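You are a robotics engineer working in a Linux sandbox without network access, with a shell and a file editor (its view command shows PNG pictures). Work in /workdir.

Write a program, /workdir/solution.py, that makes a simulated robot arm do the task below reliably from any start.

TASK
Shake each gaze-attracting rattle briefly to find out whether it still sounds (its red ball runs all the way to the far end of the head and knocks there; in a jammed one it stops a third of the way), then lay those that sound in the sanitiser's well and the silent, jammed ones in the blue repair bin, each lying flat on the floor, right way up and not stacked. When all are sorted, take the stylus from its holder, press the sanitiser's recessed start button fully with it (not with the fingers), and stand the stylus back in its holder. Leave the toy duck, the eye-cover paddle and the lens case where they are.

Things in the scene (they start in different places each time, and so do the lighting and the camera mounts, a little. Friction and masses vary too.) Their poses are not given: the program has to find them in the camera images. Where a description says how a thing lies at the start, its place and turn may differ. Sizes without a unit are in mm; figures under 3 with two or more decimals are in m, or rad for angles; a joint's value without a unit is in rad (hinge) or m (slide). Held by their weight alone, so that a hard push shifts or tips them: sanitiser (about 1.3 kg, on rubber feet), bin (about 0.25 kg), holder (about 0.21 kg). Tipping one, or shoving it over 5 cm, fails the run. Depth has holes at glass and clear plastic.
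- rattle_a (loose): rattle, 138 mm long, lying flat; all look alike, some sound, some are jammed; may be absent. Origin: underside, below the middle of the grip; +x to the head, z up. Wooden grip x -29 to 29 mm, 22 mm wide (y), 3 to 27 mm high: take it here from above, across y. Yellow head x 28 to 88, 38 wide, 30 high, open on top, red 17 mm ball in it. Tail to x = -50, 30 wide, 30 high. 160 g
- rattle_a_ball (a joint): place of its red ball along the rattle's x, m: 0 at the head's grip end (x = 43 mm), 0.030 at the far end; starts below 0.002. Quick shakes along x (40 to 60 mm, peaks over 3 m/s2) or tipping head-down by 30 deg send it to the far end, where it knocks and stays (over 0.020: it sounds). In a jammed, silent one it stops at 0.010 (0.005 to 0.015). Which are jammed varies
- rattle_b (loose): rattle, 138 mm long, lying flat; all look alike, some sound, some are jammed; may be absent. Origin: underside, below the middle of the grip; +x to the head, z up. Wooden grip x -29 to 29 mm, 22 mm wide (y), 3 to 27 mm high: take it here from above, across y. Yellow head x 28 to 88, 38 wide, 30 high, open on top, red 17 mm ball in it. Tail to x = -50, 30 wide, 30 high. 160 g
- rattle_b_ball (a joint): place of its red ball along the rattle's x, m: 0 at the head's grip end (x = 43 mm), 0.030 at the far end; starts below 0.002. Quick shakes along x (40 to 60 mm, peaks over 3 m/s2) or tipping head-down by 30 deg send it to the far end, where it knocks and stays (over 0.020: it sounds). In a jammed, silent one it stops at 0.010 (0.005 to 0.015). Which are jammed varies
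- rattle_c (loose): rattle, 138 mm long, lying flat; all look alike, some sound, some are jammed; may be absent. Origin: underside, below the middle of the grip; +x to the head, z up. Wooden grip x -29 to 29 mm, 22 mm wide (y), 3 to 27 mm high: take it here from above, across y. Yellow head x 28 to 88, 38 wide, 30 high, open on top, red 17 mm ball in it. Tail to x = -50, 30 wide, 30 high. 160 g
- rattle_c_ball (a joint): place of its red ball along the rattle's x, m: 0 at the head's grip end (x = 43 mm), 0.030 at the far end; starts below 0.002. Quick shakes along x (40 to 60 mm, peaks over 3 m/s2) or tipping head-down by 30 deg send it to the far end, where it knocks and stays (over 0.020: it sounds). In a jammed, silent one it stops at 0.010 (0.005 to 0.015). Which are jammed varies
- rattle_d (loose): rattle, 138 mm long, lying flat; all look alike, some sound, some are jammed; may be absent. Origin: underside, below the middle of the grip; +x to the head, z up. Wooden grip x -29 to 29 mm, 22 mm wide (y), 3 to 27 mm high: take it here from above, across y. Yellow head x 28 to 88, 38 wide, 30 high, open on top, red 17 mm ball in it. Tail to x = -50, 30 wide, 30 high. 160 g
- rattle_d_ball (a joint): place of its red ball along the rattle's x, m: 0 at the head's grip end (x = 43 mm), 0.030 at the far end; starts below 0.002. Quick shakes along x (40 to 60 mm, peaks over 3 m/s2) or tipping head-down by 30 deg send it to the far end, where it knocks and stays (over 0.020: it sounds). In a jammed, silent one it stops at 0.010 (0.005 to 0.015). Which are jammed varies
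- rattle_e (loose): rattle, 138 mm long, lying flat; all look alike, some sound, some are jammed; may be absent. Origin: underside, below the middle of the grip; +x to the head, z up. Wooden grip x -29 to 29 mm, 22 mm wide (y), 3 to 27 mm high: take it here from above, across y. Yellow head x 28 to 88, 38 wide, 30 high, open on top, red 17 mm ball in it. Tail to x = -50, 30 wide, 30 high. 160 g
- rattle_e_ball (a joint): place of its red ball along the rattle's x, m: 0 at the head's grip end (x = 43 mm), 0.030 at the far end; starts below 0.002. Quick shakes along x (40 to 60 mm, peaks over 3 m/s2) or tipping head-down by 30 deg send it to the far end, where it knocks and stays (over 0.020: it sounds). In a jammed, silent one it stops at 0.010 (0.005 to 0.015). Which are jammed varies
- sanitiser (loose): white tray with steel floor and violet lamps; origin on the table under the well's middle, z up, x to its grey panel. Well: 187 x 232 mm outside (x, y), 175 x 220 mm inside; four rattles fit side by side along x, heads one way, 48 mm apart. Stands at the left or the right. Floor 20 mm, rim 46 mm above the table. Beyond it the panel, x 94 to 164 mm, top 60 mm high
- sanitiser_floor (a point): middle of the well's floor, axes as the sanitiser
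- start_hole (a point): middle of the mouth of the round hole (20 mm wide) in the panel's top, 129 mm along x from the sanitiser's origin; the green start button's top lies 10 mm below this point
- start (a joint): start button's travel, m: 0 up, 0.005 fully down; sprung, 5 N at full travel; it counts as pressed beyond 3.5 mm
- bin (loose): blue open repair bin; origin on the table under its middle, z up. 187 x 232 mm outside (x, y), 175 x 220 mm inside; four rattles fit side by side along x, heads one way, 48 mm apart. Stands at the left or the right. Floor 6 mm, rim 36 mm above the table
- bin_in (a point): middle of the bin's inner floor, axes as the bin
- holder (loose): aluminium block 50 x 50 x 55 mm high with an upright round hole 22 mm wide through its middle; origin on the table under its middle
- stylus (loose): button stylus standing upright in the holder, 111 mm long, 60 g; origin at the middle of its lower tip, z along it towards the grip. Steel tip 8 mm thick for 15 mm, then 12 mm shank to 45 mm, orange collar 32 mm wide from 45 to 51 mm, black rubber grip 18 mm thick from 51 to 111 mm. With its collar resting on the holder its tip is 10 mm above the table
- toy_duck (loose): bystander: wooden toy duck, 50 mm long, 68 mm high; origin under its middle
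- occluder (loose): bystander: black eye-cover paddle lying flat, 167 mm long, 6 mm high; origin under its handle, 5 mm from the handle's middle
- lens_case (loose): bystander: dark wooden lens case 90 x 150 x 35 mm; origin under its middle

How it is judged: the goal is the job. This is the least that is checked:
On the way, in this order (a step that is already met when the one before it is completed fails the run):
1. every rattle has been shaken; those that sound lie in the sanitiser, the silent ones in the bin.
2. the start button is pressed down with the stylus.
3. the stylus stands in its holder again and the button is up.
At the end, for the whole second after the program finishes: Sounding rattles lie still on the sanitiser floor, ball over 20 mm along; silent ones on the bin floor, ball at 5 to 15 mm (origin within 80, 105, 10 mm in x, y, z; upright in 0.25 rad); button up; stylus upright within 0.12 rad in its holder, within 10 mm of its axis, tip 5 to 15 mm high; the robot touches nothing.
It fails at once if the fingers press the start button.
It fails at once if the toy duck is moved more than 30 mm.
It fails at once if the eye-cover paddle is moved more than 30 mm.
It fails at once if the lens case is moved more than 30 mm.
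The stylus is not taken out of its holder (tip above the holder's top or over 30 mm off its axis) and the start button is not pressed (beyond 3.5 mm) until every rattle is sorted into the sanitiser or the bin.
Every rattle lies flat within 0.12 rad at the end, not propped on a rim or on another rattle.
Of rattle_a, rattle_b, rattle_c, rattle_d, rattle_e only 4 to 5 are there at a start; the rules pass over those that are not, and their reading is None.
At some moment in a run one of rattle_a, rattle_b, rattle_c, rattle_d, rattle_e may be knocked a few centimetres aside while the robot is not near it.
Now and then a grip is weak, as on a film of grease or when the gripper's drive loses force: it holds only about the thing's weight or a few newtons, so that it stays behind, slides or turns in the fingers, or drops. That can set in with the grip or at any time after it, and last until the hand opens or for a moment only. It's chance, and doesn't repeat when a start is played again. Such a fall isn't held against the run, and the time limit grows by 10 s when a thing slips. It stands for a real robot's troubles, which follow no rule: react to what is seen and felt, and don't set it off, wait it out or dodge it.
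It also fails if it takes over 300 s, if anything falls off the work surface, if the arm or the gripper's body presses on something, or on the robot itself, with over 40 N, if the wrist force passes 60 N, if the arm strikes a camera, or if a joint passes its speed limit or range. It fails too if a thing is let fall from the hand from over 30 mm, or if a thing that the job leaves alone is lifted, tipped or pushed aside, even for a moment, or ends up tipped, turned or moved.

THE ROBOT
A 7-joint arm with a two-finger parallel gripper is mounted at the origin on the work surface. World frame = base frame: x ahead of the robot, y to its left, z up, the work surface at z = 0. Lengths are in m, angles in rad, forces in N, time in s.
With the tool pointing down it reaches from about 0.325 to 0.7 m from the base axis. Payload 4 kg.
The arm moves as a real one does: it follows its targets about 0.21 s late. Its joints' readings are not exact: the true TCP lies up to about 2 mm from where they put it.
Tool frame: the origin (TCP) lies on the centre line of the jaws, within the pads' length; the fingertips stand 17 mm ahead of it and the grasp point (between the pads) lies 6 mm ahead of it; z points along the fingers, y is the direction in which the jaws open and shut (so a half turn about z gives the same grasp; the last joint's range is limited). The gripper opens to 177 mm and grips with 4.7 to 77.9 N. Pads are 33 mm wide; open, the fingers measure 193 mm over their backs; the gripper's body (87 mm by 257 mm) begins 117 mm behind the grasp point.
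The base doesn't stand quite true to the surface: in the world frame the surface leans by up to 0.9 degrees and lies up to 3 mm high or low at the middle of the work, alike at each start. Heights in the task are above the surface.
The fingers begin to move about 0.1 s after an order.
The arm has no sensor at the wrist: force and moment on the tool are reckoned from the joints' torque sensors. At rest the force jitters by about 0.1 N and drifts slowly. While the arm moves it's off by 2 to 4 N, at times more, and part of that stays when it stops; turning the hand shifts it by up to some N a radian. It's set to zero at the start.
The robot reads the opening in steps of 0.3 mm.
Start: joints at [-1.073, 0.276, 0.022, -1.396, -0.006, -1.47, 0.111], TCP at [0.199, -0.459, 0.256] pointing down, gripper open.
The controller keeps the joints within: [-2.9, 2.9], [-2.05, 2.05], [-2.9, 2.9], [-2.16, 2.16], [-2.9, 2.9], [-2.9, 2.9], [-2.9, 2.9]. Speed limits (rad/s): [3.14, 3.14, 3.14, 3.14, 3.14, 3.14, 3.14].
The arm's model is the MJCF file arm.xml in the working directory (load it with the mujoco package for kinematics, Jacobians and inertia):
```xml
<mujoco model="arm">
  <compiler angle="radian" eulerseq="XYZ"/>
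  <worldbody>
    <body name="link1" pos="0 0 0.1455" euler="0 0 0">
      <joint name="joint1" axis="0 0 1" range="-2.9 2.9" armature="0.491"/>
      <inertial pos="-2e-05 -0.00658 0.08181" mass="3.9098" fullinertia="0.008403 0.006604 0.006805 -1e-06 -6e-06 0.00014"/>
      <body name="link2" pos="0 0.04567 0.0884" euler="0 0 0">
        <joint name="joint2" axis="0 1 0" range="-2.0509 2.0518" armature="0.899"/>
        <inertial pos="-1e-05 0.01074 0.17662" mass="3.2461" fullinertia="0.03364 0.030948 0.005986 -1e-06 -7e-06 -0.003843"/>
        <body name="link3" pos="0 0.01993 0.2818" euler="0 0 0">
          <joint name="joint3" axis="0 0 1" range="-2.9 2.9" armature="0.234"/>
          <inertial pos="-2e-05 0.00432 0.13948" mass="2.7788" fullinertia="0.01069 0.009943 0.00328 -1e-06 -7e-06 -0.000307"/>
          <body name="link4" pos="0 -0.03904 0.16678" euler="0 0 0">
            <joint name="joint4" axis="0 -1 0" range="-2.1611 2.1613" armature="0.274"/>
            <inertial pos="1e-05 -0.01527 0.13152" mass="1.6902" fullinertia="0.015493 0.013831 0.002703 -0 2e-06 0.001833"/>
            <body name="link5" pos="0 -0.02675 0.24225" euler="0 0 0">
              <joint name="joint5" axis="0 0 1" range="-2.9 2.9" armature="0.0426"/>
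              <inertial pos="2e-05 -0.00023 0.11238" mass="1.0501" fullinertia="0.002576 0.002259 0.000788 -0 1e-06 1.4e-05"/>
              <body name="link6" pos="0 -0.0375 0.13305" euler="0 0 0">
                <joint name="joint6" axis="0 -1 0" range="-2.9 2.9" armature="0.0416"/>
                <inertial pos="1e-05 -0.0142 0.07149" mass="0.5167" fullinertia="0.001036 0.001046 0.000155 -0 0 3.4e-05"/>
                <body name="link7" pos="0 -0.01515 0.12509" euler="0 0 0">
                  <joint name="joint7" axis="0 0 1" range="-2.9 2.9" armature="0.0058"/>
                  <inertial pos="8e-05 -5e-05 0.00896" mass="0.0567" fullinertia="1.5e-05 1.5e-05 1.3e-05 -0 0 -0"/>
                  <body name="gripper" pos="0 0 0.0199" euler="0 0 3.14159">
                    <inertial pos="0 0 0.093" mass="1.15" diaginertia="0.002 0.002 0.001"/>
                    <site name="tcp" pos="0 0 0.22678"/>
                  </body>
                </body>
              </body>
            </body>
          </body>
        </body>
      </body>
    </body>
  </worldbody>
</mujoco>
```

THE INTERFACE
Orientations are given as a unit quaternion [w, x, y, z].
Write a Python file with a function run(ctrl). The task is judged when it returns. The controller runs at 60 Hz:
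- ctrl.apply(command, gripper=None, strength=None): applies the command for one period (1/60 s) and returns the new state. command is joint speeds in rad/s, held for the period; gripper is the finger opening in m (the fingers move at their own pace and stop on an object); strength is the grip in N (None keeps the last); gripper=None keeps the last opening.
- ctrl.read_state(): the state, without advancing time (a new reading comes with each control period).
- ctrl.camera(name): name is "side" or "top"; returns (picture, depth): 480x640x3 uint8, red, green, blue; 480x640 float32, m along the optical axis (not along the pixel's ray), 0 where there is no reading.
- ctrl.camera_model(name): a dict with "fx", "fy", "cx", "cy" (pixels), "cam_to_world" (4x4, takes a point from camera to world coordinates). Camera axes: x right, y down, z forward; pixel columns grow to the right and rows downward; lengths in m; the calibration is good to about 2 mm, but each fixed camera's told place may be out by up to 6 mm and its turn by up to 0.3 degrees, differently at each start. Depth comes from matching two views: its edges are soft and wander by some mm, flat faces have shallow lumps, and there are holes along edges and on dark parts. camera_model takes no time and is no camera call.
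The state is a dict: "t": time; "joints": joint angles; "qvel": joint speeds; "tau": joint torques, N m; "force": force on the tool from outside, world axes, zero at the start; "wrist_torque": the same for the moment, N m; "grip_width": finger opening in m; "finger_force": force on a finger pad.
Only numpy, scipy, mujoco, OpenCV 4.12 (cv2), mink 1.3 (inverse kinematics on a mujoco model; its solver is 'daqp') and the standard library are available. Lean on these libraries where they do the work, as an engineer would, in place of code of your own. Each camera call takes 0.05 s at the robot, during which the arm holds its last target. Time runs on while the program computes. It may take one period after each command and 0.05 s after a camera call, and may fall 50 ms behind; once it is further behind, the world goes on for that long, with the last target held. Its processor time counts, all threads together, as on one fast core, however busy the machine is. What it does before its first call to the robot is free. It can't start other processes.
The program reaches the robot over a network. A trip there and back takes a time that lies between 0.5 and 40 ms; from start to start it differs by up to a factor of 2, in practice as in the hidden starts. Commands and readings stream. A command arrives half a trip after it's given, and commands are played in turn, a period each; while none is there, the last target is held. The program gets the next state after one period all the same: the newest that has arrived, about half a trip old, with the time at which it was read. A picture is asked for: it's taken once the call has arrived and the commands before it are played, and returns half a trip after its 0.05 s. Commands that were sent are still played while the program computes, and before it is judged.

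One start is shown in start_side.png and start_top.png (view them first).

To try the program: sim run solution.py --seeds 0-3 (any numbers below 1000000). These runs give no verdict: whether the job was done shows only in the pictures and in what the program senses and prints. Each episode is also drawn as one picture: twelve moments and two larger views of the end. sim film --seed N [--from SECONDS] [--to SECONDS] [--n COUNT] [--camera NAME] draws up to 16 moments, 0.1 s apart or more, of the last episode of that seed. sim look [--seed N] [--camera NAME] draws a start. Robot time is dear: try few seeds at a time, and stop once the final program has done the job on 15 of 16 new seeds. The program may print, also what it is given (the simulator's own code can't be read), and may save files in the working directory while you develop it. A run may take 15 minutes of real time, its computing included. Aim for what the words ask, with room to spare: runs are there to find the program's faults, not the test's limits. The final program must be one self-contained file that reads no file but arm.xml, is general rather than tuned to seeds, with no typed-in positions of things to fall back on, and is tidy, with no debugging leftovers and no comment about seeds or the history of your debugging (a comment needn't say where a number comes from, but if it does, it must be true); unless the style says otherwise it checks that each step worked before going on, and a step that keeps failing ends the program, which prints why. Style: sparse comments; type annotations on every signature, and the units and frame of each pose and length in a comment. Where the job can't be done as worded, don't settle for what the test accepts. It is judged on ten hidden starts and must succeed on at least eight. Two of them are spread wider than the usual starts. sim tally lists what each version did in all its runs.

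View /workdir/start_side.png

View /workdir/start_top.png

```bash
cd /workdir; ls -la; cat arm.xml | head -5; sim --help; sim run --help; sim look --help; sim film --help; nproc; python -V
```

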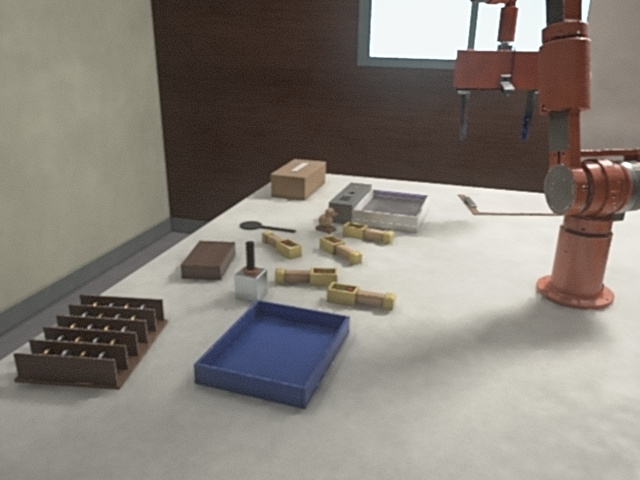

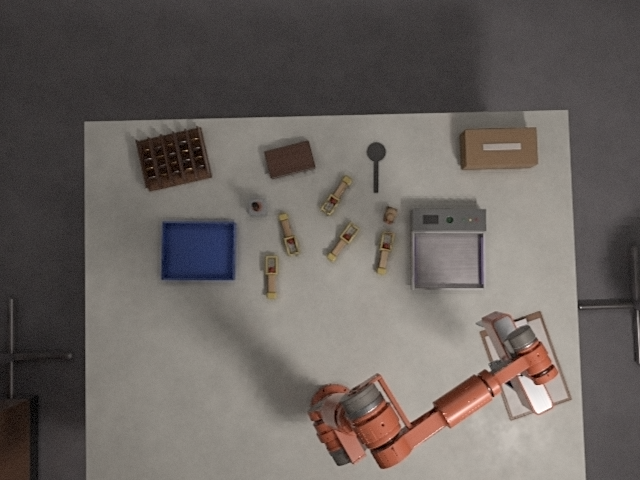

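```text
total 812
drwxr-xr-x  3 agent agent   4096 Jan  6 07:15 .
drwxr-xr-x 23 root  root    4096 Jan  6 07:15 ..
-rw-r--r--  1 agent agent   2416 Jan  1  1970 arm.xml
drwxr-xr-x  2 agent agent   4096 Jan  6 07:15 pics
-rw-r--r--  1 agent agent 405349 Jan  1  1970 start_side.png
-rw-r--r--  1 agent agent 405515 Jan  1  1970 start_top.png
<mujoco model="arm">
  <compiler angle="radian" eulerseq="XYZ"/>
  <worldbody>
    <body name="link1" pos="0 0 0.1455" euler="0 0 0">
      <joint name="joint1" axis="0 0 1" range="-2.9 2.9" armature="0.491"/>
usage: sim [-h] {run,look,film,tally} ...

positional arguments:
  {run,look,film,tally}

options:
  -h, --help            show this help message and exit
usage: sim run [-h] [--seeds SEEDS] [--film] program

positional arguments:
  program

options:
  -h, --help     show this help message and exit
  --seeds SEEDS
  --film
usage: sim look [-h] [--seed SEED] [--camera CAMERA]

options:
  -h, --help       show this help message and exit
  --seed SEED
  --camera CAMERA
usage: sim film [-h] [--seed SEED] [--from START] [--to STOP] [--n N]
                [--camera CAMERA]

options:
  -h, --help       show this help message and exit
  --seed SEED
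  --from START
  --to STOP
  --n N
  --camera CAMERA
4
Python 3.13.15
```

```bash
cd /workdir; mkdir -p dev data; cat > dev/cap.py <<'E'
import numpy as np, pickle, time, os
def run(ctrl):
    d={'state':ctrl.read_state()}
    for n in ('top','side'):
        d[n]=[ctrl.camera(n) for _ in range(6)]
        d[n+'_m']=ctrl.camera_model(n)
    print(d['state'], d['top_m'], d['side_m'], ctrl.read_state()['t'])
    k=len([f for f in os.listdir('/workdir/data') if f.startswith('cap')])
    pickle.dump(d,open(f'/workdir/data/cap{k}_{os.getpid()}.pkl','wb'))
E
time sim run dev/cap.py --seeds 0-5; ls data pics
```

```text
seed 0: ran (1.96 s, 0.05 s of it while the program computed)
  peaks (forces smoothed over 0.04 s; joint_speed as a share of its limit): {'wrist_N': 0.65, 'joint_speed': 0.0}
  printed:
    {'t': 0.0, 'joints': array([-1.0712415 ,  0.27972258,  0.0261104 , -1.40003023, -0.00400315,
           -1.47014002,  0.11092808]), 'qvel': array([ 0.00393103,  0.00290434, -0.00182925, -0.00419154, -0.00013398,
            0.00192431, -0.00089109]), 'tau': array([ -0.35777695, -21.27301359,  -1.02072275,  11.71435776,
            -1.04061021,   0.05657099,   0.0698076 ]), 'force': array([0., 0., 0.]), 'wrist_torque': array([-0.00411169, -0.00265959, -0.00618463]), 'finger_force': 0.0, 'grip_width': 0.177422} {'fx': 613.3662461224925, 'fy': 613.3662461224925, 'cx': 329.9258790119789, 'cy': 233.73769537048537, 'cam_to_world': array([[-0.0073549 , -0.99809627,  0.06123508,  0.45790614],
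           [-0.99990649,  0.00804665,  0.01105762, -0.02207458],
           [-0.0115293 , -0.06114802, -0.99806212,  1.98886593],
           [ 0.        ,  0.        ,  0.        ,  1.        ]])} {'fx': 549.5401453165192, 'fy': 549.5401453165192, 'cx': 326.8476344798818, 'cy': 234.47511245561918, 'cam_to_world': array([[-0.95147732, -0.12029219,  0.28323258,  0.20228104],
           [-0.30741394,  0.33061327, -0.89229565,  1.18290824],
           [ 0.01369575, -0.93606872, -0.35155053,  0.52902288],
           [ 0.        ,  0.        ,  0.        ,  1.        ]])} 0.6583
seed 1: ran (1.97 s, 0.06 s of it while the program computed)
  peaks (forces smoothed over 0.04 s; joint_speed as a share of its limit): {'wrist_N': 0.65, 'joint_speed': 0.0}
  printed:
    {'t': 0.0, 'joints': array([-1.07123281,  0.27973054,  0.02609828, -1.40003888, -0.0040007 ,
           -1.47011704,  0.11091091]), 'qvel': array([ 0.00421913,  0.00363601,  0.0019296 , -0.00248715,  0.00011333,
            0.00042883, -0.00032665]), 'tau': array([ -0.34905469, -21.20811176,  -0.98952206,  11.79161614,
            -0.98279647,   0.08149784,   0.06879141]), 'force': array([0., 0., 0.]), 'wrist_torque': array([ 0.00610306, -0.01396351,  0.00413125]), 'finger_force': 0.0, 'grip_width': 0.177422} {'fx': 613.3662461224925, 'fy': 613.3662461224925, 'cx': 329.9258790119789, 'cy': 233.73769537048537, 'cam_to_world': array([[-0.02015984, -0.99756195,  0.06681118,  0.44039072],
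           [-0.99966882,  0.02118128,  0.01461546, -0.01175823],
           [-0.01599498, -0.06649441, -0.99765859,  2.01004425],
           [ 0.        ,  0.        ,  0.        ,  1.        ]])} {'fx': 549.5401453165192, 'fy': 549.5401453165192, 'cx': 326.8476344798818, 'cy': 234.47511245561918, 'cam_to_world': array([[-0.95676862, -0.08158738,  0.27917253,  0.20184129],
           [-0.28977221,  0.34995291, -0.89082267,  1.19706119],
           [-0.02501735, -0.93320762, -0.35846572,  0.54361379],
           [ 0.        ,  0.        ,  0.        ,  1.        ]])} 0.6667
seed 2: ran (1.99 s, 0.08 s of it while the program computed)
  peaks (forces smoothed over 0.04 s; joint_speed as a share of its limit): {'wrist_N': 0.65, 'joint_speed': 0.0}
  printed:
    {'t': 0.0, 'joints': array([-1.07122112,  0.27973084,  0.02610387, -1.40003104, -0.00401015,
           -1.47011007,  0.1109167 ]), 'qvel': array([ 0.00712936,  0.00442209,  0.0009831 , -0.00562786, -0.00012988,
           -0.00057644, -0.00093566]), 'tau': array([-3.58947801e-01, -2.12676843e+01, -1.08652300e+00,  1.17136498e+01,
           -1.02282965e+00,  6.09757838e-02, -3.94002236e-04]), 'force': array([0., 0., 0.]), 'wrist_torque': array([ 0.00153703,  0.00801881, -0.00436734]), 'finger_force': 0.0, 'grip_width': 0.177422} {'fx': 613.3662461224925, 'fy': 613.3662461224925, 'cx': 329.9258790119789, 'cy': 233.73769537048537, 'cam_to_world': array([[ 0.01462944, -0.99771513,  0.06595826,  0.45181771],
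           [-0.9998874 , -0.01481804, -0.00237113,  0.00513138],
           [ 0.00334308, -0.06591614, -0.99781957,  2.01556403],
           [ 0.        ,  0.        ,  0.        ,  1.        ]])} {'fx': 549.5401453165192, 'fy': 549.5401453165192, 'cx': 326.8476344798818, 'cy': 234.47511245561918, 'cam_to_world': array([[-9.50724356e-01, -1.13312808e-01,  2.88588645e-01,
             1.98105041e-01],
           [-3.10036783e-01,  3.49350569e-01, -8.84212290e-01,
             1.20072822e+00],
           [-6.26029601e-04, -9.30115255e-01, -3.67267233e-01,
             5.65414872e-01],
           [ 0.00000000e+00,  0.00000000e+00,  0.00000000e+00,
             1.00000000e+00]])} 0.6917
seed 3: ran (1.91 s)
  peaks (forces smoothed over 0.04 s; joint_speed as a share of its limit): {'wrist_N': 0.65, 'joint_speed': 0.0}
  printed:
    {'t': 0.0, 'joints': array([-1.07122954,  0.27972927,  0.02609519, -1.40003203, -0.00398901,
           -1.47012162,  0.11091944]), 'qvel': array([ 0.00610095,  0.00481092, -0.00058639, -0.00516914, -0.00108439,
           -0.0022654 , -0.00119259]), 'tau': array([ -0.29305552, -21.23996895,  -1.05263846,  11.65437805,
            -1.02451698,   0.09864644,   0.0823367 ]), 'force': array([0., 0., 0.]), 'wrist_torque': array([-0.00406185, -0.00564671, -0.00863479]), 'finger_force': 0.0, 'grip_width': 0.177422} {'fx': 613.3662461224925, 'fy': 613.3662461224925, 'cx': 329.9258790119789, 'cy': 233.73769537048537, 'cam_to_world': array([[ 0.02342044, -0.99864352,  0.04650379,  0.46484707],
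           [-0.9996017 , -0.02265957,  0.01682191, -0.01167671],
           [-0.01574533, -0.04687924, -0.99877646,  2.01627631],
           [ 0.        ,  0.        ,  0.        ,  1.        ]])} {'fx': 549.5401453165192, 'fy': 549.5401453165192, 'cx': 326.8476344798818, 'cy': 234.47511245561918, 'cam_to_world': array([[-0.95365311, -0.10427867,  0.28226176,  0.18182711],
           [-0.30085224,  0.3123342 , -0.90107452,  1.20675245],
           [ 0.00580285, -0.9442316 , -0.32923095,  0.52999866],
           [ 0.        ,  0.        ,  0.        ,  1.        ]])} 0.6083
seed 4: ran (1.91 s)
  peaks (forces smoothed over 0.04 s; joint_speed as a share of its limit): {'wrist_N': 0.65, 'joint_speed': 0.0}
  printed:
    {'t': 0.0, 'joints': array([-1.07123076,  0.2797309 ,  0.02610141, -1.40002506, -0.00399889,
           -1.47012221,  0.11090059]), 'qvel': array([ 0.00533157,  0.00284539, -0.00110207, -0.00372689, -0.00032877,
           -0.0014613 , -0.0011977 ]), 'tau': array([-3.35656649e-01, -2.13202096e+01, -1.07635570e+00,  1.17255521e+01,
           -1.05404164e+00,  1.46417737e-01, -1.61164650e-02]), 'force': array([0., 0., 0.]), 'wrist_torque': array([ 0.01603841, -0.01151946,  0.01722342]), 'finger_force': 0.0, 'grip_width': 0.177422} {'fx': 613.3662461224925, 'fy': 613.3662461224925, 'cx': 329.9258790119789, 'cy': 233.73769537048537, 'cam_to_world': array([[ 0.01208612, -0.99754422,  0.06898877,  0.44144532],
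           [-0.99971125, -0.01062169,  0.02155469, -0.02490129],
           [-0.02076898, -0.06922936, -0.99738455,  2.01327438],
           [ 0.        ,  0.        ,  0.        ,  1.        ]])} {'fx': 549.5401453165192, 'fy': 549.5401453165192, 'cx': 326.8476344798818, 'cy': 234.47511245561918, 'cam_to_world': array([[-0.96107916, -0.10323033,  0.25626226,  0.21746809],
           [-0.27626837,  0.353658  , -0.89364523,  1.16974359],
           [ 0.00162209, -0.92966097, -0.36841261,  0.5578332 ],
           [ 0.        ,  0.        ,  0.        ,  1.        ]])} 0.6083
seed 5: ran (1.91 s)
  peaks (forces smoothed over 0.04 s; joint_speed as a share of its limit): {'wrist_N': 0.65, 'joint_speed': 0.0}
  printed:
    {'t': 0.0, 'joints': array([-1.07122889,  0.27972169,  0.02609916, -1.40004528, -0.00399724,
           -1.47013313,  0.11089795]), 'qvel': array([ 0.00493486,  0.00197386,  0.00040153, -0.00422226, -0.00021597,
           -0.00355149, -0.00233998]), 'tau': array([ -0.30858625, -21.3359732 ,  -1.01687214,  11.62450412,
            -1.06575333,   0.04485752,   0.09629306]), 'force': array([0., 0., 0.]), 'wrist_torque': array([-0.00135543,  0.00362806,  0.00581582]), 'finger_force': 0.0, 'grip_width': 0.177422} {'fx': 613.3662461224925, 'fy': 613.3662461224925, 'cx': 329.9258790119789, 'cy': 233.73769537048537, 'cam_to_world': array([[-1.62138701e-02, -9.98163133e-01,  5.83735463e-02,
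             4.50347953e-01],
           [-9.99866167e-01,  1.63135562e-02,  1.23155416e-03,
             1.92398100e-04],
           [-2.18157208e-03, -5.83457658e-02, -9.98294051e-01,
             2.00125473e+00],
           [ 0.00000000e+00,  0.00000000e+00,  0.00000000e+00,
             1.00000000e+00]])} {'fx': 549.5401453165192, 'fy': 549.5401453165192, 'cx': 326.8476344798818, 'cy': 234.47511245561918, 'cam_to_world': array([[-0.95473335, -0.0750266 ,  0.28784588,  0.184864  ],
           [-0.29591099,  0.33826811, -0.89331482,  1.19368442],
           [-0.03034671, -0.93805421, -0.34515704,  0.54901075],
           [ 0.        ,  0.        ,  0.        ,  1.        ]])} 0.6083
6 run
data:
cap0_907.pkl
cap1_905.pkl
cap2_906.pkl
cap3_903.pkl
cap4_2936.pkl
cap5_2939.pkl

pics:

real	0m46.737s
user	0m0.044s
sys	0m0.016s
```

```bash
cd /workdir; cat > dev/v.py <<'E'
import pickle,glob,numpy as np,cv2
fs=sorted(glob.glob('data/cap*'))
T=[];S=[]
for f in fs:
    d=pickle.load(open(f,'rb')); print(f,d['top_m']['cam_to_world'][:3,3])
    T.append(d['top'][0][0]);S.append(d['side'][0][0])
cv2.imwrite('pics/t.png',np.vstack([np.hstack(T[:3]),np.hstack(T[3:6])])[...,::-1])
cv2.imwrite('pics/s.png',np.vstack([np.hstack(S[:3]),np.hstack(S[3:6])])[...,::-1])
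d=pickle.load(open(fs[0],'rb'))
def cloud(D,m):
    v,u=np.mgrid[:480,:640]
    P=np.stack([(u-m['cx'])/m['fx']*D,(v-m['cy'])/m['fy']*D,D],-1)
    return P@m['cam_to_world'][:3,:3].T+m['cam_to_world'][:3,3]
for n,(a,b,c,e) in (('top',(130,330,140,520)),('side',(160,420,150,480))):
    I=np.mean([x[0] for x in d[n]],0).astype(np.uint8)
    Ds=np.array([x[1] for x in d[n]]); D=Ds.sum(0)/np.maximum((Ds>0).sum(0),1)
    print(n,np.median(Ds.std(0)[a:b,c:e]), np.std([x[0] for x in d[n]],0)[a:b,c:e].mean())
    out=[I]
    for DD in (D,):
        z=cloud(DD,d[n+'_m'])[...,2]
        Z=cv2.applyColorMap(np.clip((z+.02)/.1*255,0,255).astype(np.uint8),cv2.COLORMAP_TURBO)[...,::-1].copy();Z[DD==0]=0
        out.append(Z)
    cv2.imwrite(f'pics/z{n}.png',np.vstack([cv2.resize(o[a:b,c:e],None,fx=4,fy=4,interpolation=cv2.INTER_NEAREST) for o in out])[...,::-1])
E
python dev/v.py
```

View /workdir/pics/t.png

View /workdir/pics/s.png

View /workdir/pics/ztop.png

View /workdir/pics/zside.png

```text
data/cap0_907.pkl [0.45181771 0.00513138 2.01556403]
data/cap1_905.pkl [ 0.44039072 -0.01175823  2.01004425]
data/cap2_906.pkl [ 0.46484707 -0.01167671  2.01627631]
data/cap3_903.pkl [ 0.45790614 -0.02207458  1.98886593]
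data/cap4_2936.pkl [ 0.44144532 -0.02490129  2.01327438]
data/cap5_2939.pkl [4.50347953e-01 1.92398100e-04 2.00125473e+00]
top 0.005041187 1.7746942887280854
side 0.002779324 1.7433406112004177
```

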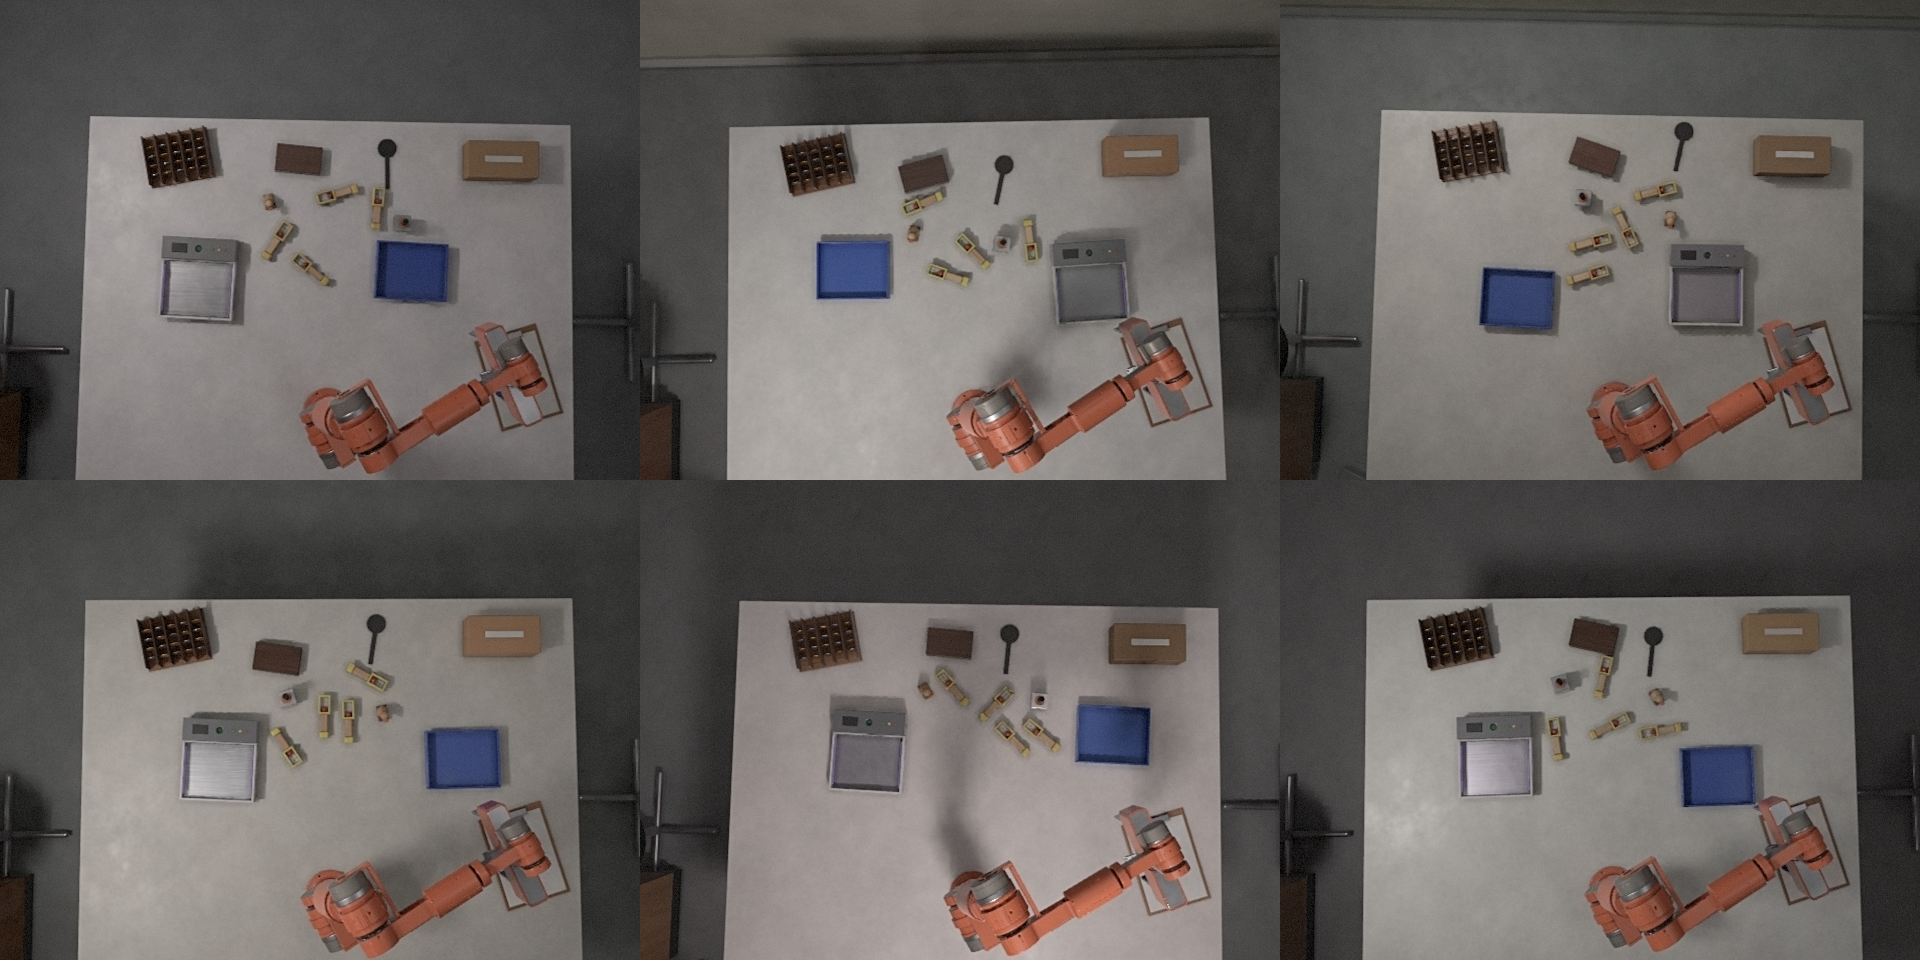

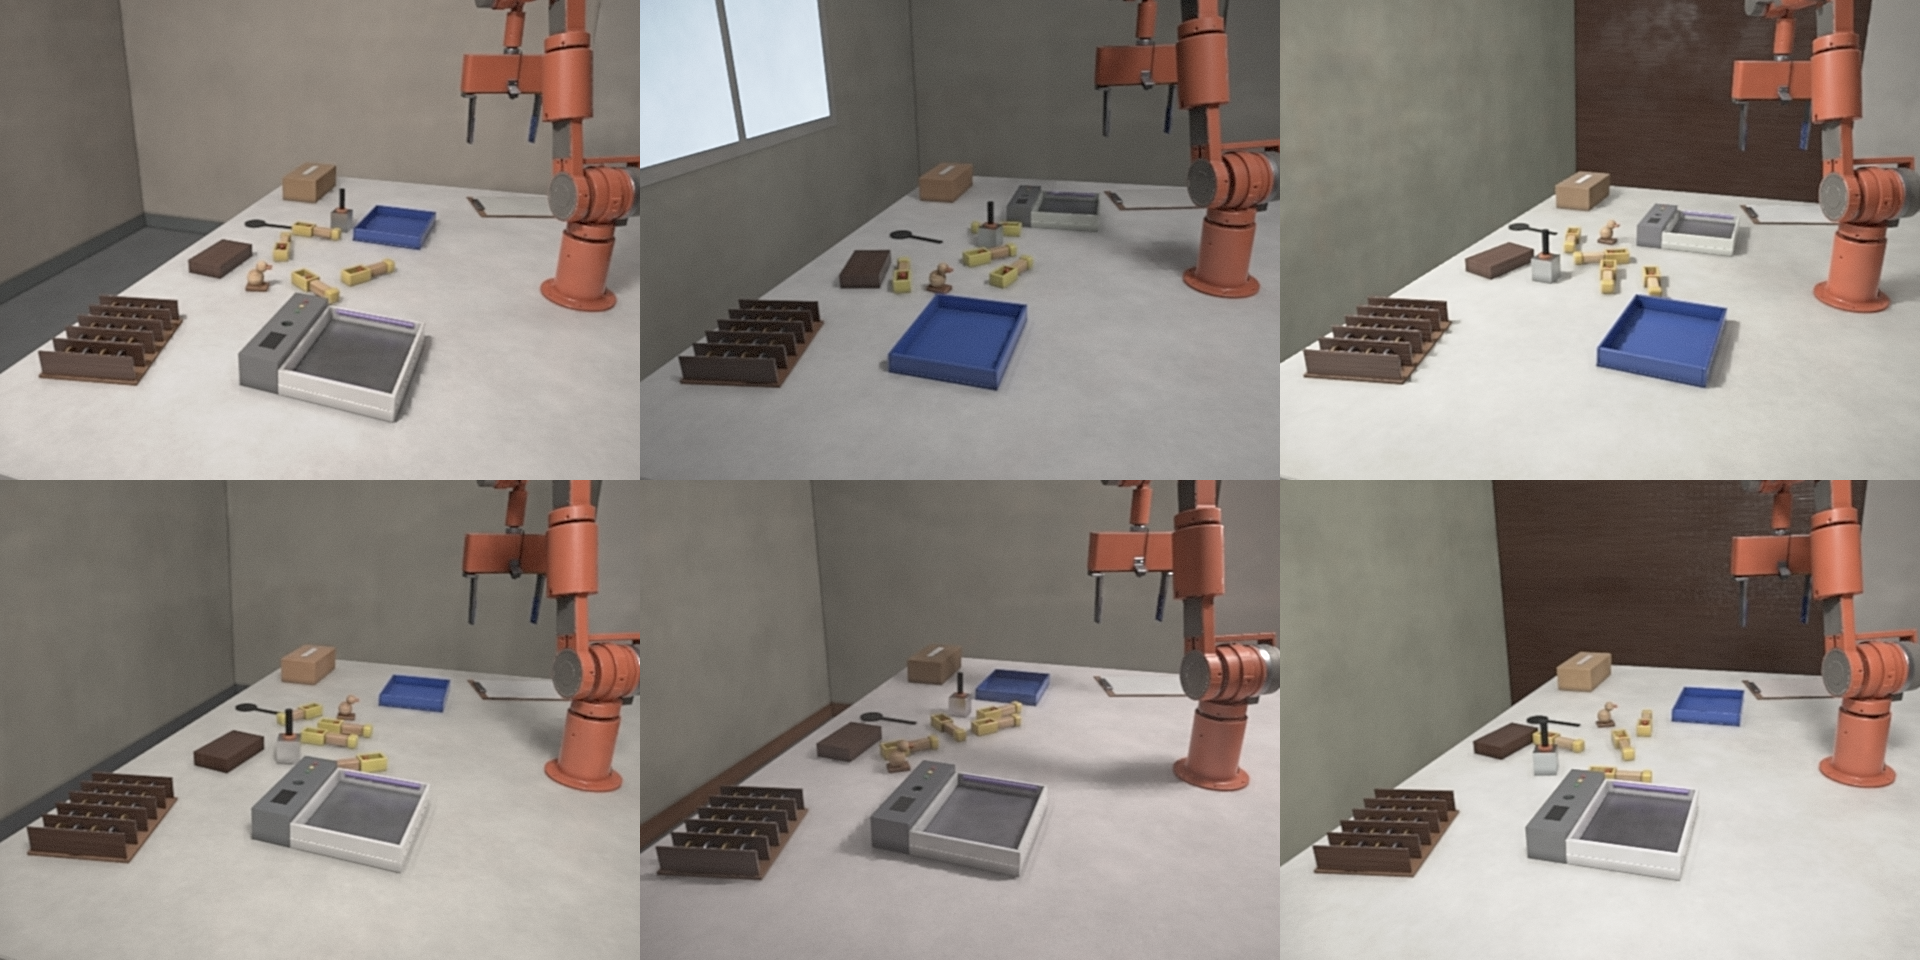

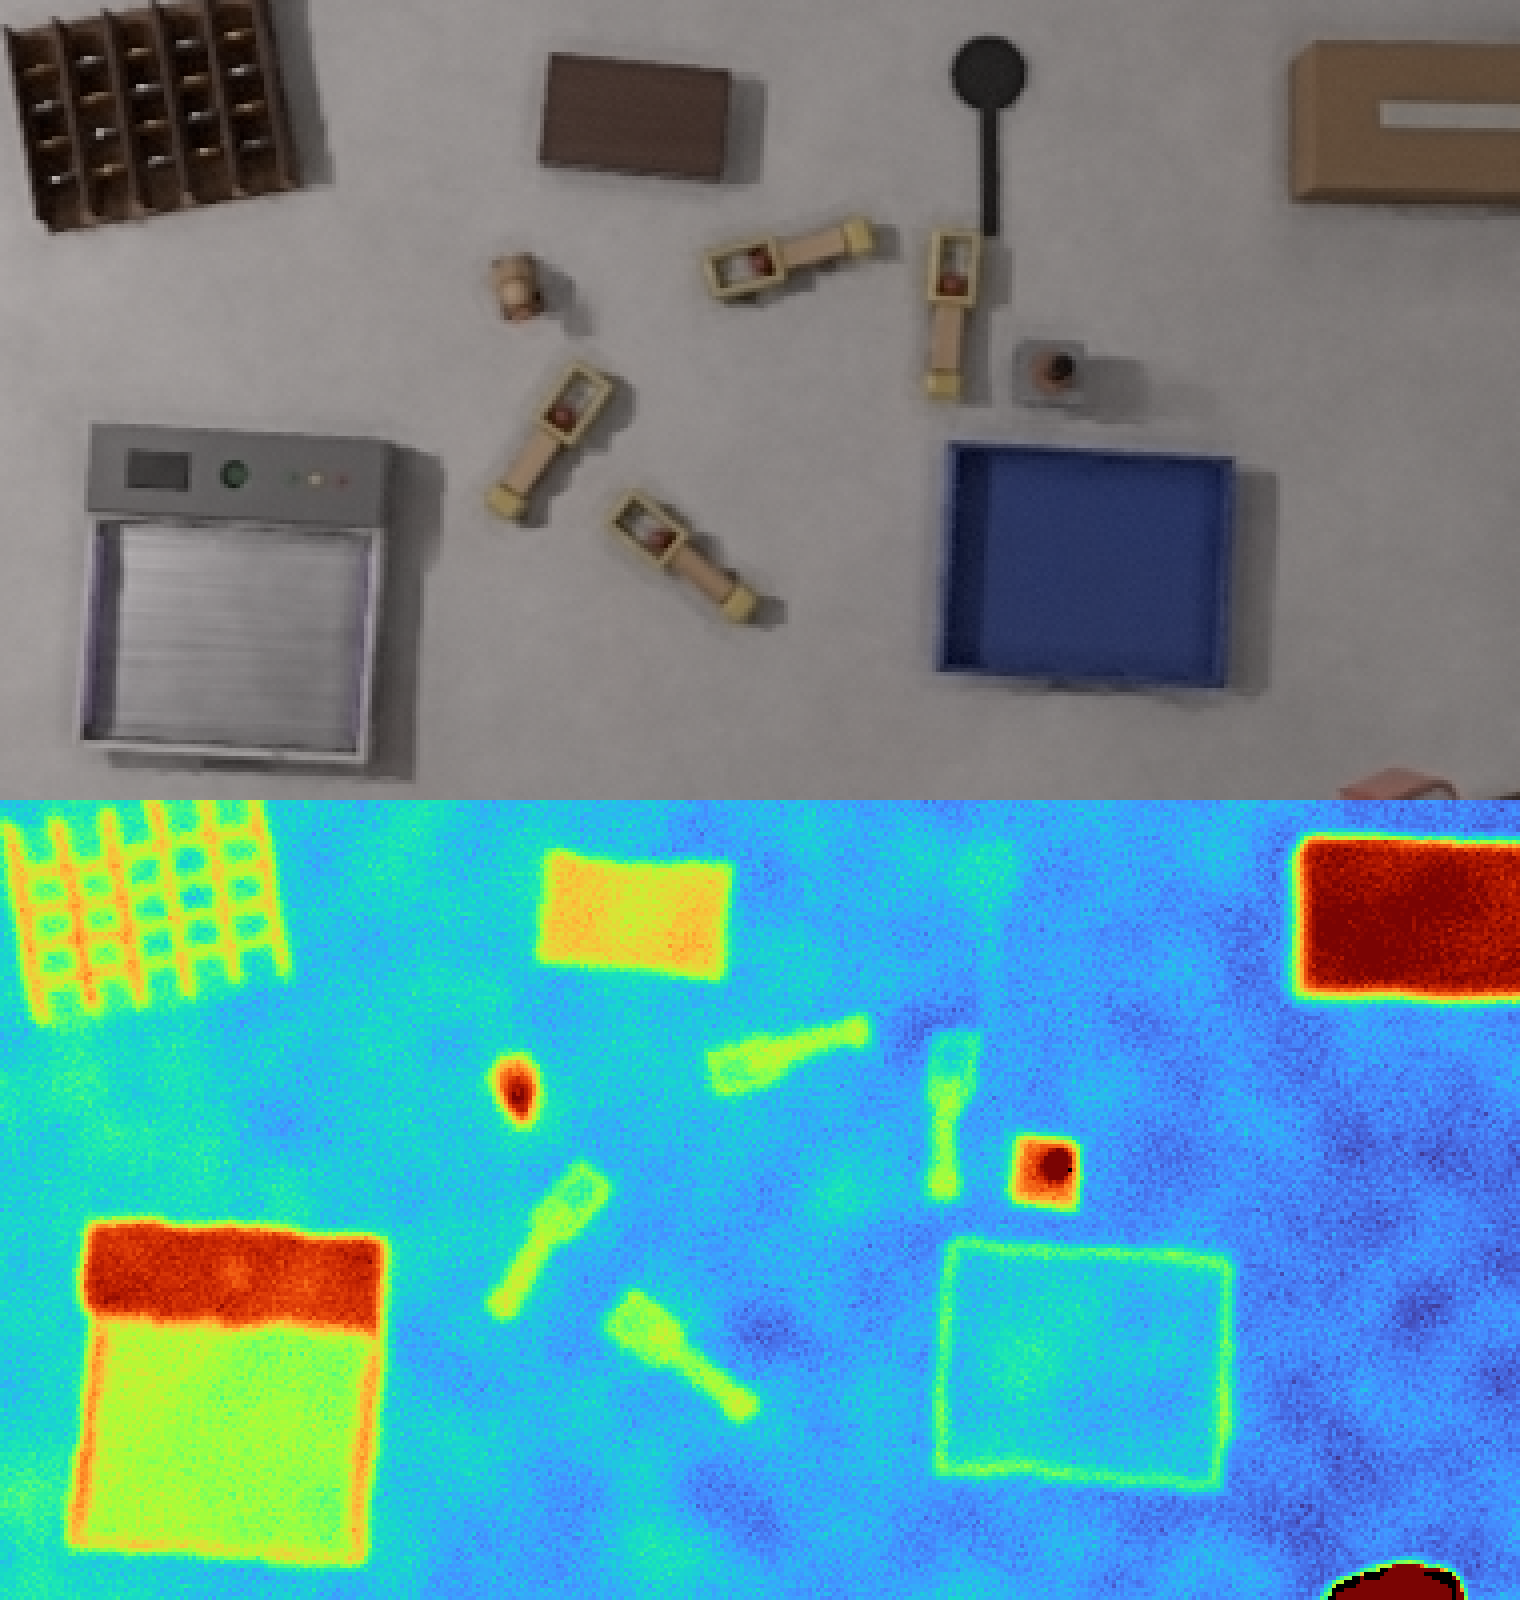

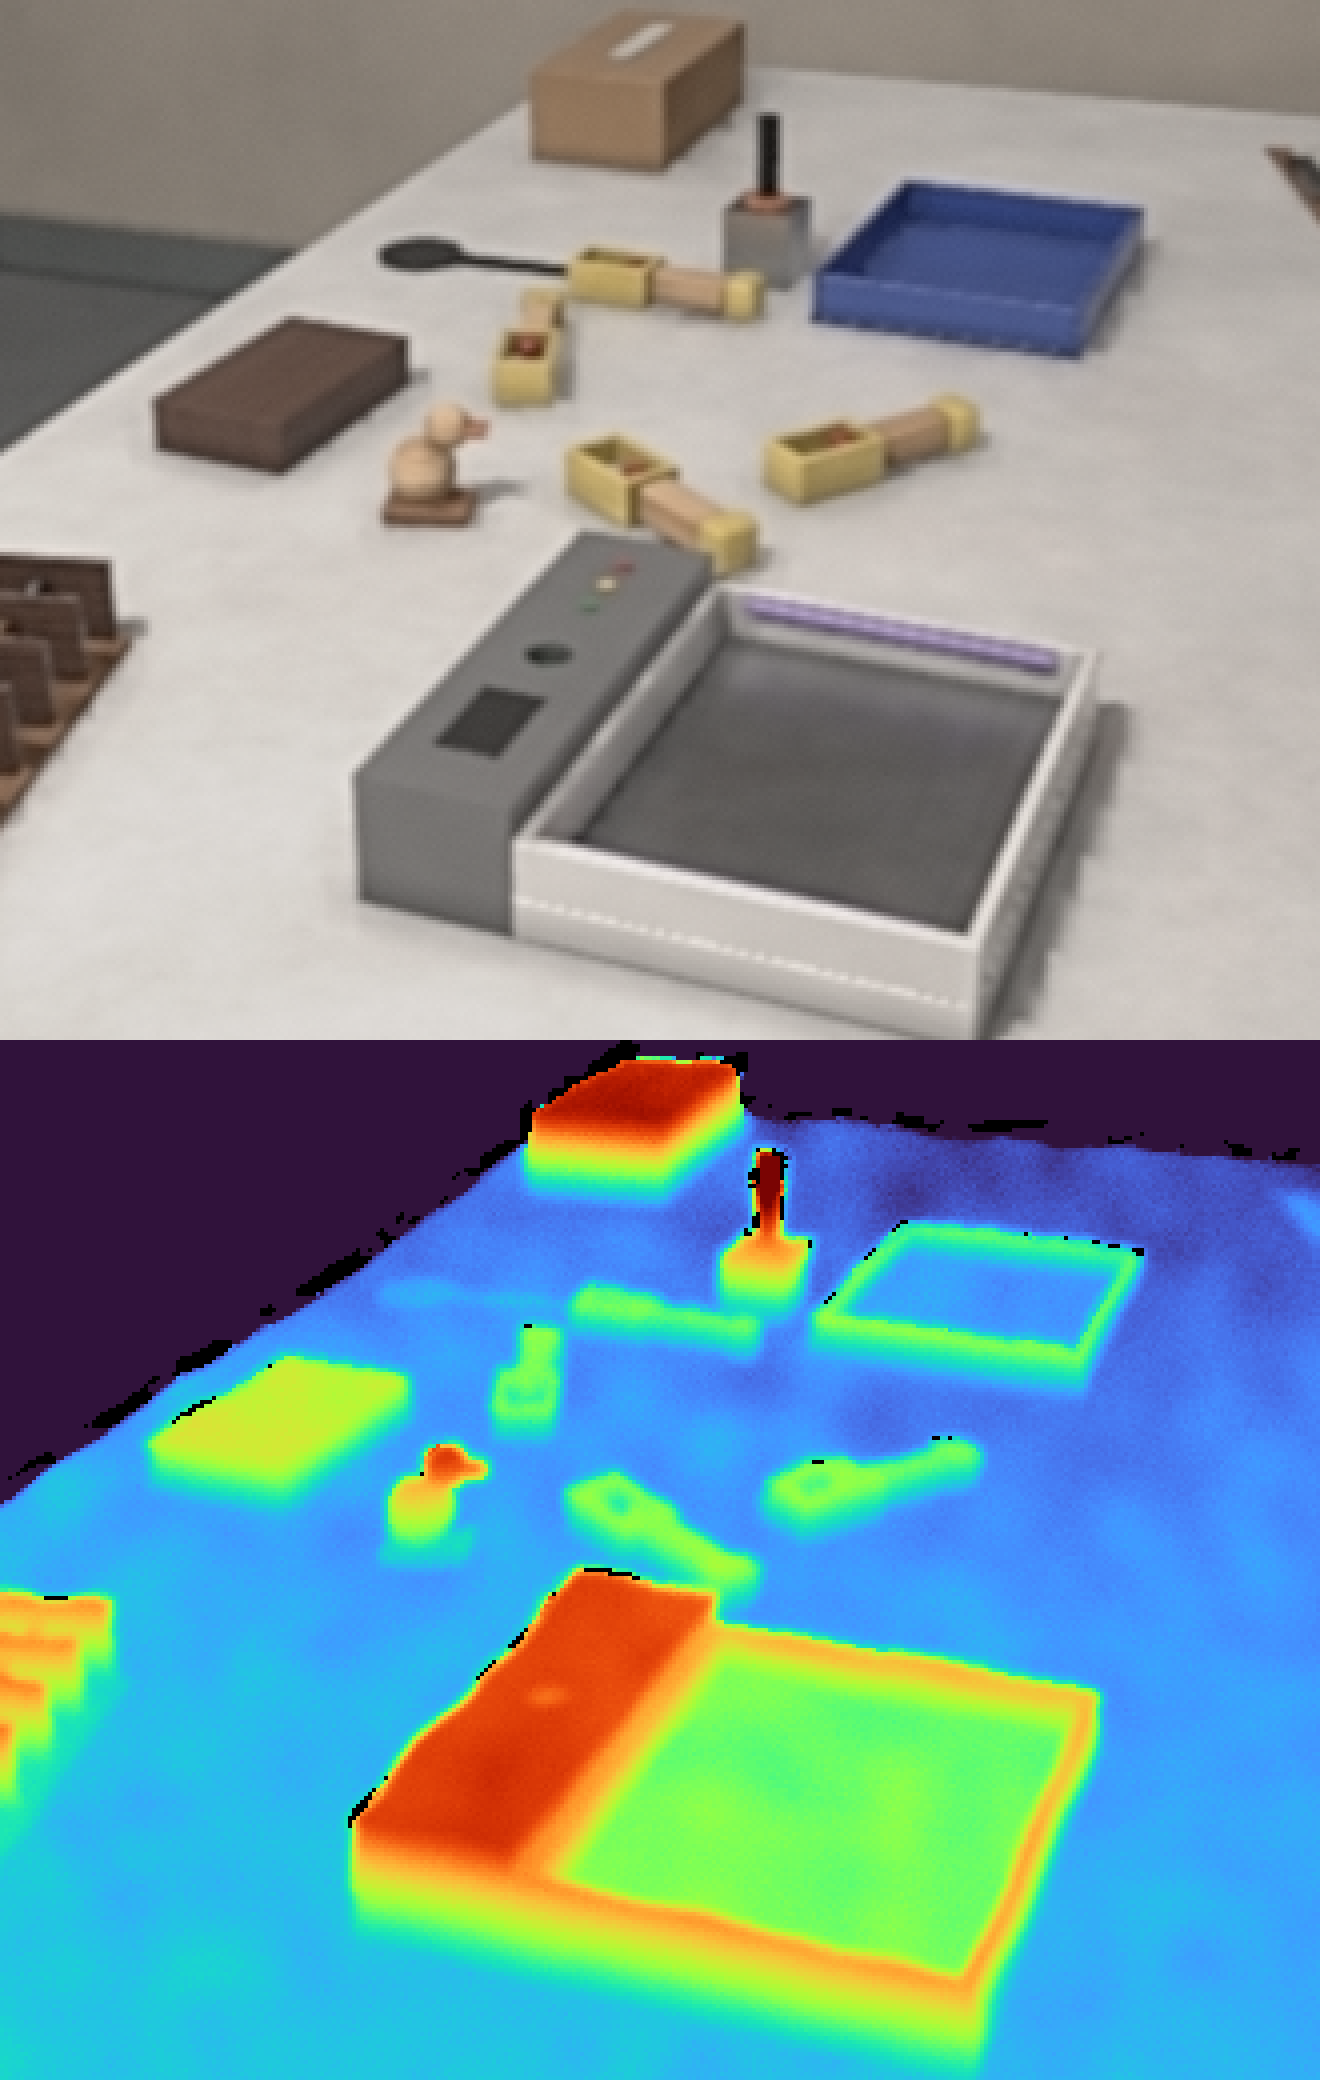

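```bash
cd /workdir; cat > dev/ex1.py <<'E'
import numpy as np, pickle, os, mujoco, mink
from scipy.spatial.transform import Rotation as Rot
M=mujoco.MjModel.from_xml_path('arm.xml'); C=mink.Configuration(M)
ft=mink.FrameTask('tcp','site',1.0,0.5,lm_damping=1e-3); pt=mink.PostureTask(M,cost=[0,0,.3,0,0,0,0]); pt.set_target(np.zeros(7))
lim=[mink.ConfigurationLimit(M)]
def R(yaw,tilt=0): return Rot.from_euler('ZYX',[yaw,-tilt,np.pi]).as_matrix()
def fk(q):
    C.update(q); T=C.get_transform_frame_to_world('tcp','site').as_matrix(); return T
def ik(p,Rm,q):
    C.update(q); ft.set_target(mink.SE3.from_rotation_and_translation(mink.SO3.from_matrix(Rm),np.array(p,float)))
    for i in range(60):
        v=mink.solve_ik(C,[ft,pt],1.0,'daqp',damping=1e-5,limits=lim); s=np.abs(v).max()
        C.integrate_inplace(v*min(1,.3/max(s,1e-9)),1.0)
        if s<1e-5: break
    return C.q.copy()
def run(ctrl):
    s=ctrl.read_state(); q=s['joints'].copy(); log=[]; shots=[]
    print(fk(q).round(3))
    def step(qn,**k):
        nonlocal q
        s=ctrl.apply((qn-q)*60,**k); q=qn.copy(); log.append((q.copy(),s)); return s
    def mv(qn,T,**k):
        q0=q.copy(); n=int(T*60)
        for i in range(1,n+1):
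            u=i/n; step(q0+(qn-q0)*u**3*(10-15*u+6*u*u),**k)
    def wait(T,**k):
        for i in range(int(T*60)): step(q,**k)
    def shot(tag):
        shots.append(dict(tag=tag,s=ctrl.read_state(),q=q.copy(),**{n:[ctrl.camera(n) for _ in range(3)] for n in('top','side')}))
    shot('bg')
    Y=np.arctan2(fk(q)[1,0],fk(q)[0,0]); print(Y)
    flip=np.diag([-1,-1,1.]) if np.cos(Y+1.1)<0 else np.eye(3)
    for p,yaw,t,g in [((.5,-.25,.2),-.45,.9,.06),((.5,-.25,.2),-.45,.9,0.),((.55,0,.2),0,.9,0.),((.5,.25,.2),.45,.9,0.),((.5,.25,.2),.45,.9,.06),((.4,.3,.2),0,0,.06),((.4,.3,.2),1.5,0,.06),((.36,0,.2),0,0,0.)]:
        qn=ik(p,R(yaw,t)@flip,q); print(qn.round(2),fk(qn)[:3,3].round(4))
        mv(qn,max(.3,np.abs(qn-q).max()*1.5),gripper=g); wait(.9); shot((p,yaw,t,g)); print('err',(log[-1][1]['joints']-q).round(4),log[-1][1]['force'].round(1),log[-1][1]['grip_width'])
    q0=q.copy(); qa=ik((.385,0,.2),flip@np.eye(3) if 0 else R(0)@flip,q)
    for f in (1.5,2.2,3):
        n=int(60*4/f)
        for i in range(1,n+1): step(q0+(qa-q0)*(1-np.cos(2*np.pi*4*i/n)))
        wait(.8)
    pickle.dump(dict(log=log,shots=shots,m={n:ctrl.camera_model(n) for n in('top','side')}),open('data/ex1.pkl','wb'))
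E
time sim run dev/ex1.py --seeds 0
```

```text
seed 0: stopped at 26.72 s: the program stopped with an error, or used up its computing time (26.72 s)
  peaks (forces smoothed over 0.04 s; joint_speed as a share of its limit): {'wrist_N': 4.53, 'joint_speed': 0.39}
  printed:
    Traceback (most recent call last):
      File "/workdir/dev/ex1.py", line 41, in run
        pickle.dump(dict(log=log,shots=shots,m={n:ctrl.camera_model(n) for n in('top','side')}),open('data/ex1.pkl','wb'))
        ~~~~~~~~~~~^^^^^^^^^^^^^^^^^^^^^^^^^^^^^^^^^^^^^^^^^^^^^^^^^^^^^^^^^^^^^^^^^^^^^^^^^^^^^^^^^^^^^^^^^^^^^^^^^^^^^^^
    OSError: [Errno 27] File too large
    [[ 0.402 -0.915 -0.001  0.201]
     [-0.915 -0.402  0.009 -0.456]
     [-0.009 -0.002 -1.     0.252]
     [ 0.     0.     0.     1.   ]]
    -1.1566129646811067
    [-0.46 -0.   -0.01 -2.16  1.51 -0.03 -1.52] [ 0.5308 -0.2588  0.225 ]
    err [-0.0017 -0.004  -0.0036  0.0039 -0.0022  0.0004  0.0003] [ 0.1 -1.1 -4.5] 0.060116
    [-0.46 -0.   -0.01 -2.16  1.51 -0.03 -1.52] [ 0.5308 -0.2587  0.225 ]
    err [-0.0017 -0.004  -0.0036  0.0038 -0.0023  0.0004  0.0002] [ 0.2 -1.1 -4.6] 0.000532
    [ 0.01  0.   -0.01 -2.16  1.52  0.01 -1.52] [ 0.5905 -0.0058  0.2216]
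    err [-0.0018 -0.004  -0.0037  0.0036 -0.0019  0.0006  0.0009] [-3.9 -2.2 -3.9] 0.000532
    [ 0.49  0.   -0.01 -2.16  1.54  0.03 -1.52] [0.5297 0.2621 0.2209]
    err [-0.0019 -0.0039 -0.0037  0.0036 -0.0023  0.0005  0.0003] [-5.  -4.9 -3.6] 0.000532
    [ 0.49  0.   -0.01 -2.16  1.54  0.03 -1.52] [0.5297 0.2621 0.2209]
    err [-0.0017 -0.0039 -0.0036  0.0036 -0.0022  0.0005  0.0005] [-5.  -5.  -3.4] 0.060116
    [ 0.56  0.33  0.16 -1.49  2.9   1.34 -2.37] [0.4099 0.3074 0.1895]
    err [-0.0017 -0.004  -0.0036  0.0038 -0.0037  0.0004  0.0005] [-4.  -3.1 -1.8] 0.060116
    [ 0.96  0.22  0.15 -2.06  2.52  0.79 -2.9 ] [0.2882 0.3402 0.0663]
    err [-0.0018 -0.004  -0.0036  0.004  -0.0019  0.0005  0.0012] [-5.3 -8.3 -1.6] 0.060116
    [ 0.14 -0.   -0.   -1.91  2.9   1.23 -2.9 ] [0.3577 0.0162 0.1848]
    err [ 0.0012 -0.004   0.0009  0.0037 -0.0037 -0.0001  0.0111] [-6.3 -3.8 -3.4] 0.000532
seed 0 drawn, picture: /workdir/pics/film_7_0.png
1 run

real	0m54.092s
user	0m0.021s
sys	0m0.016s
```

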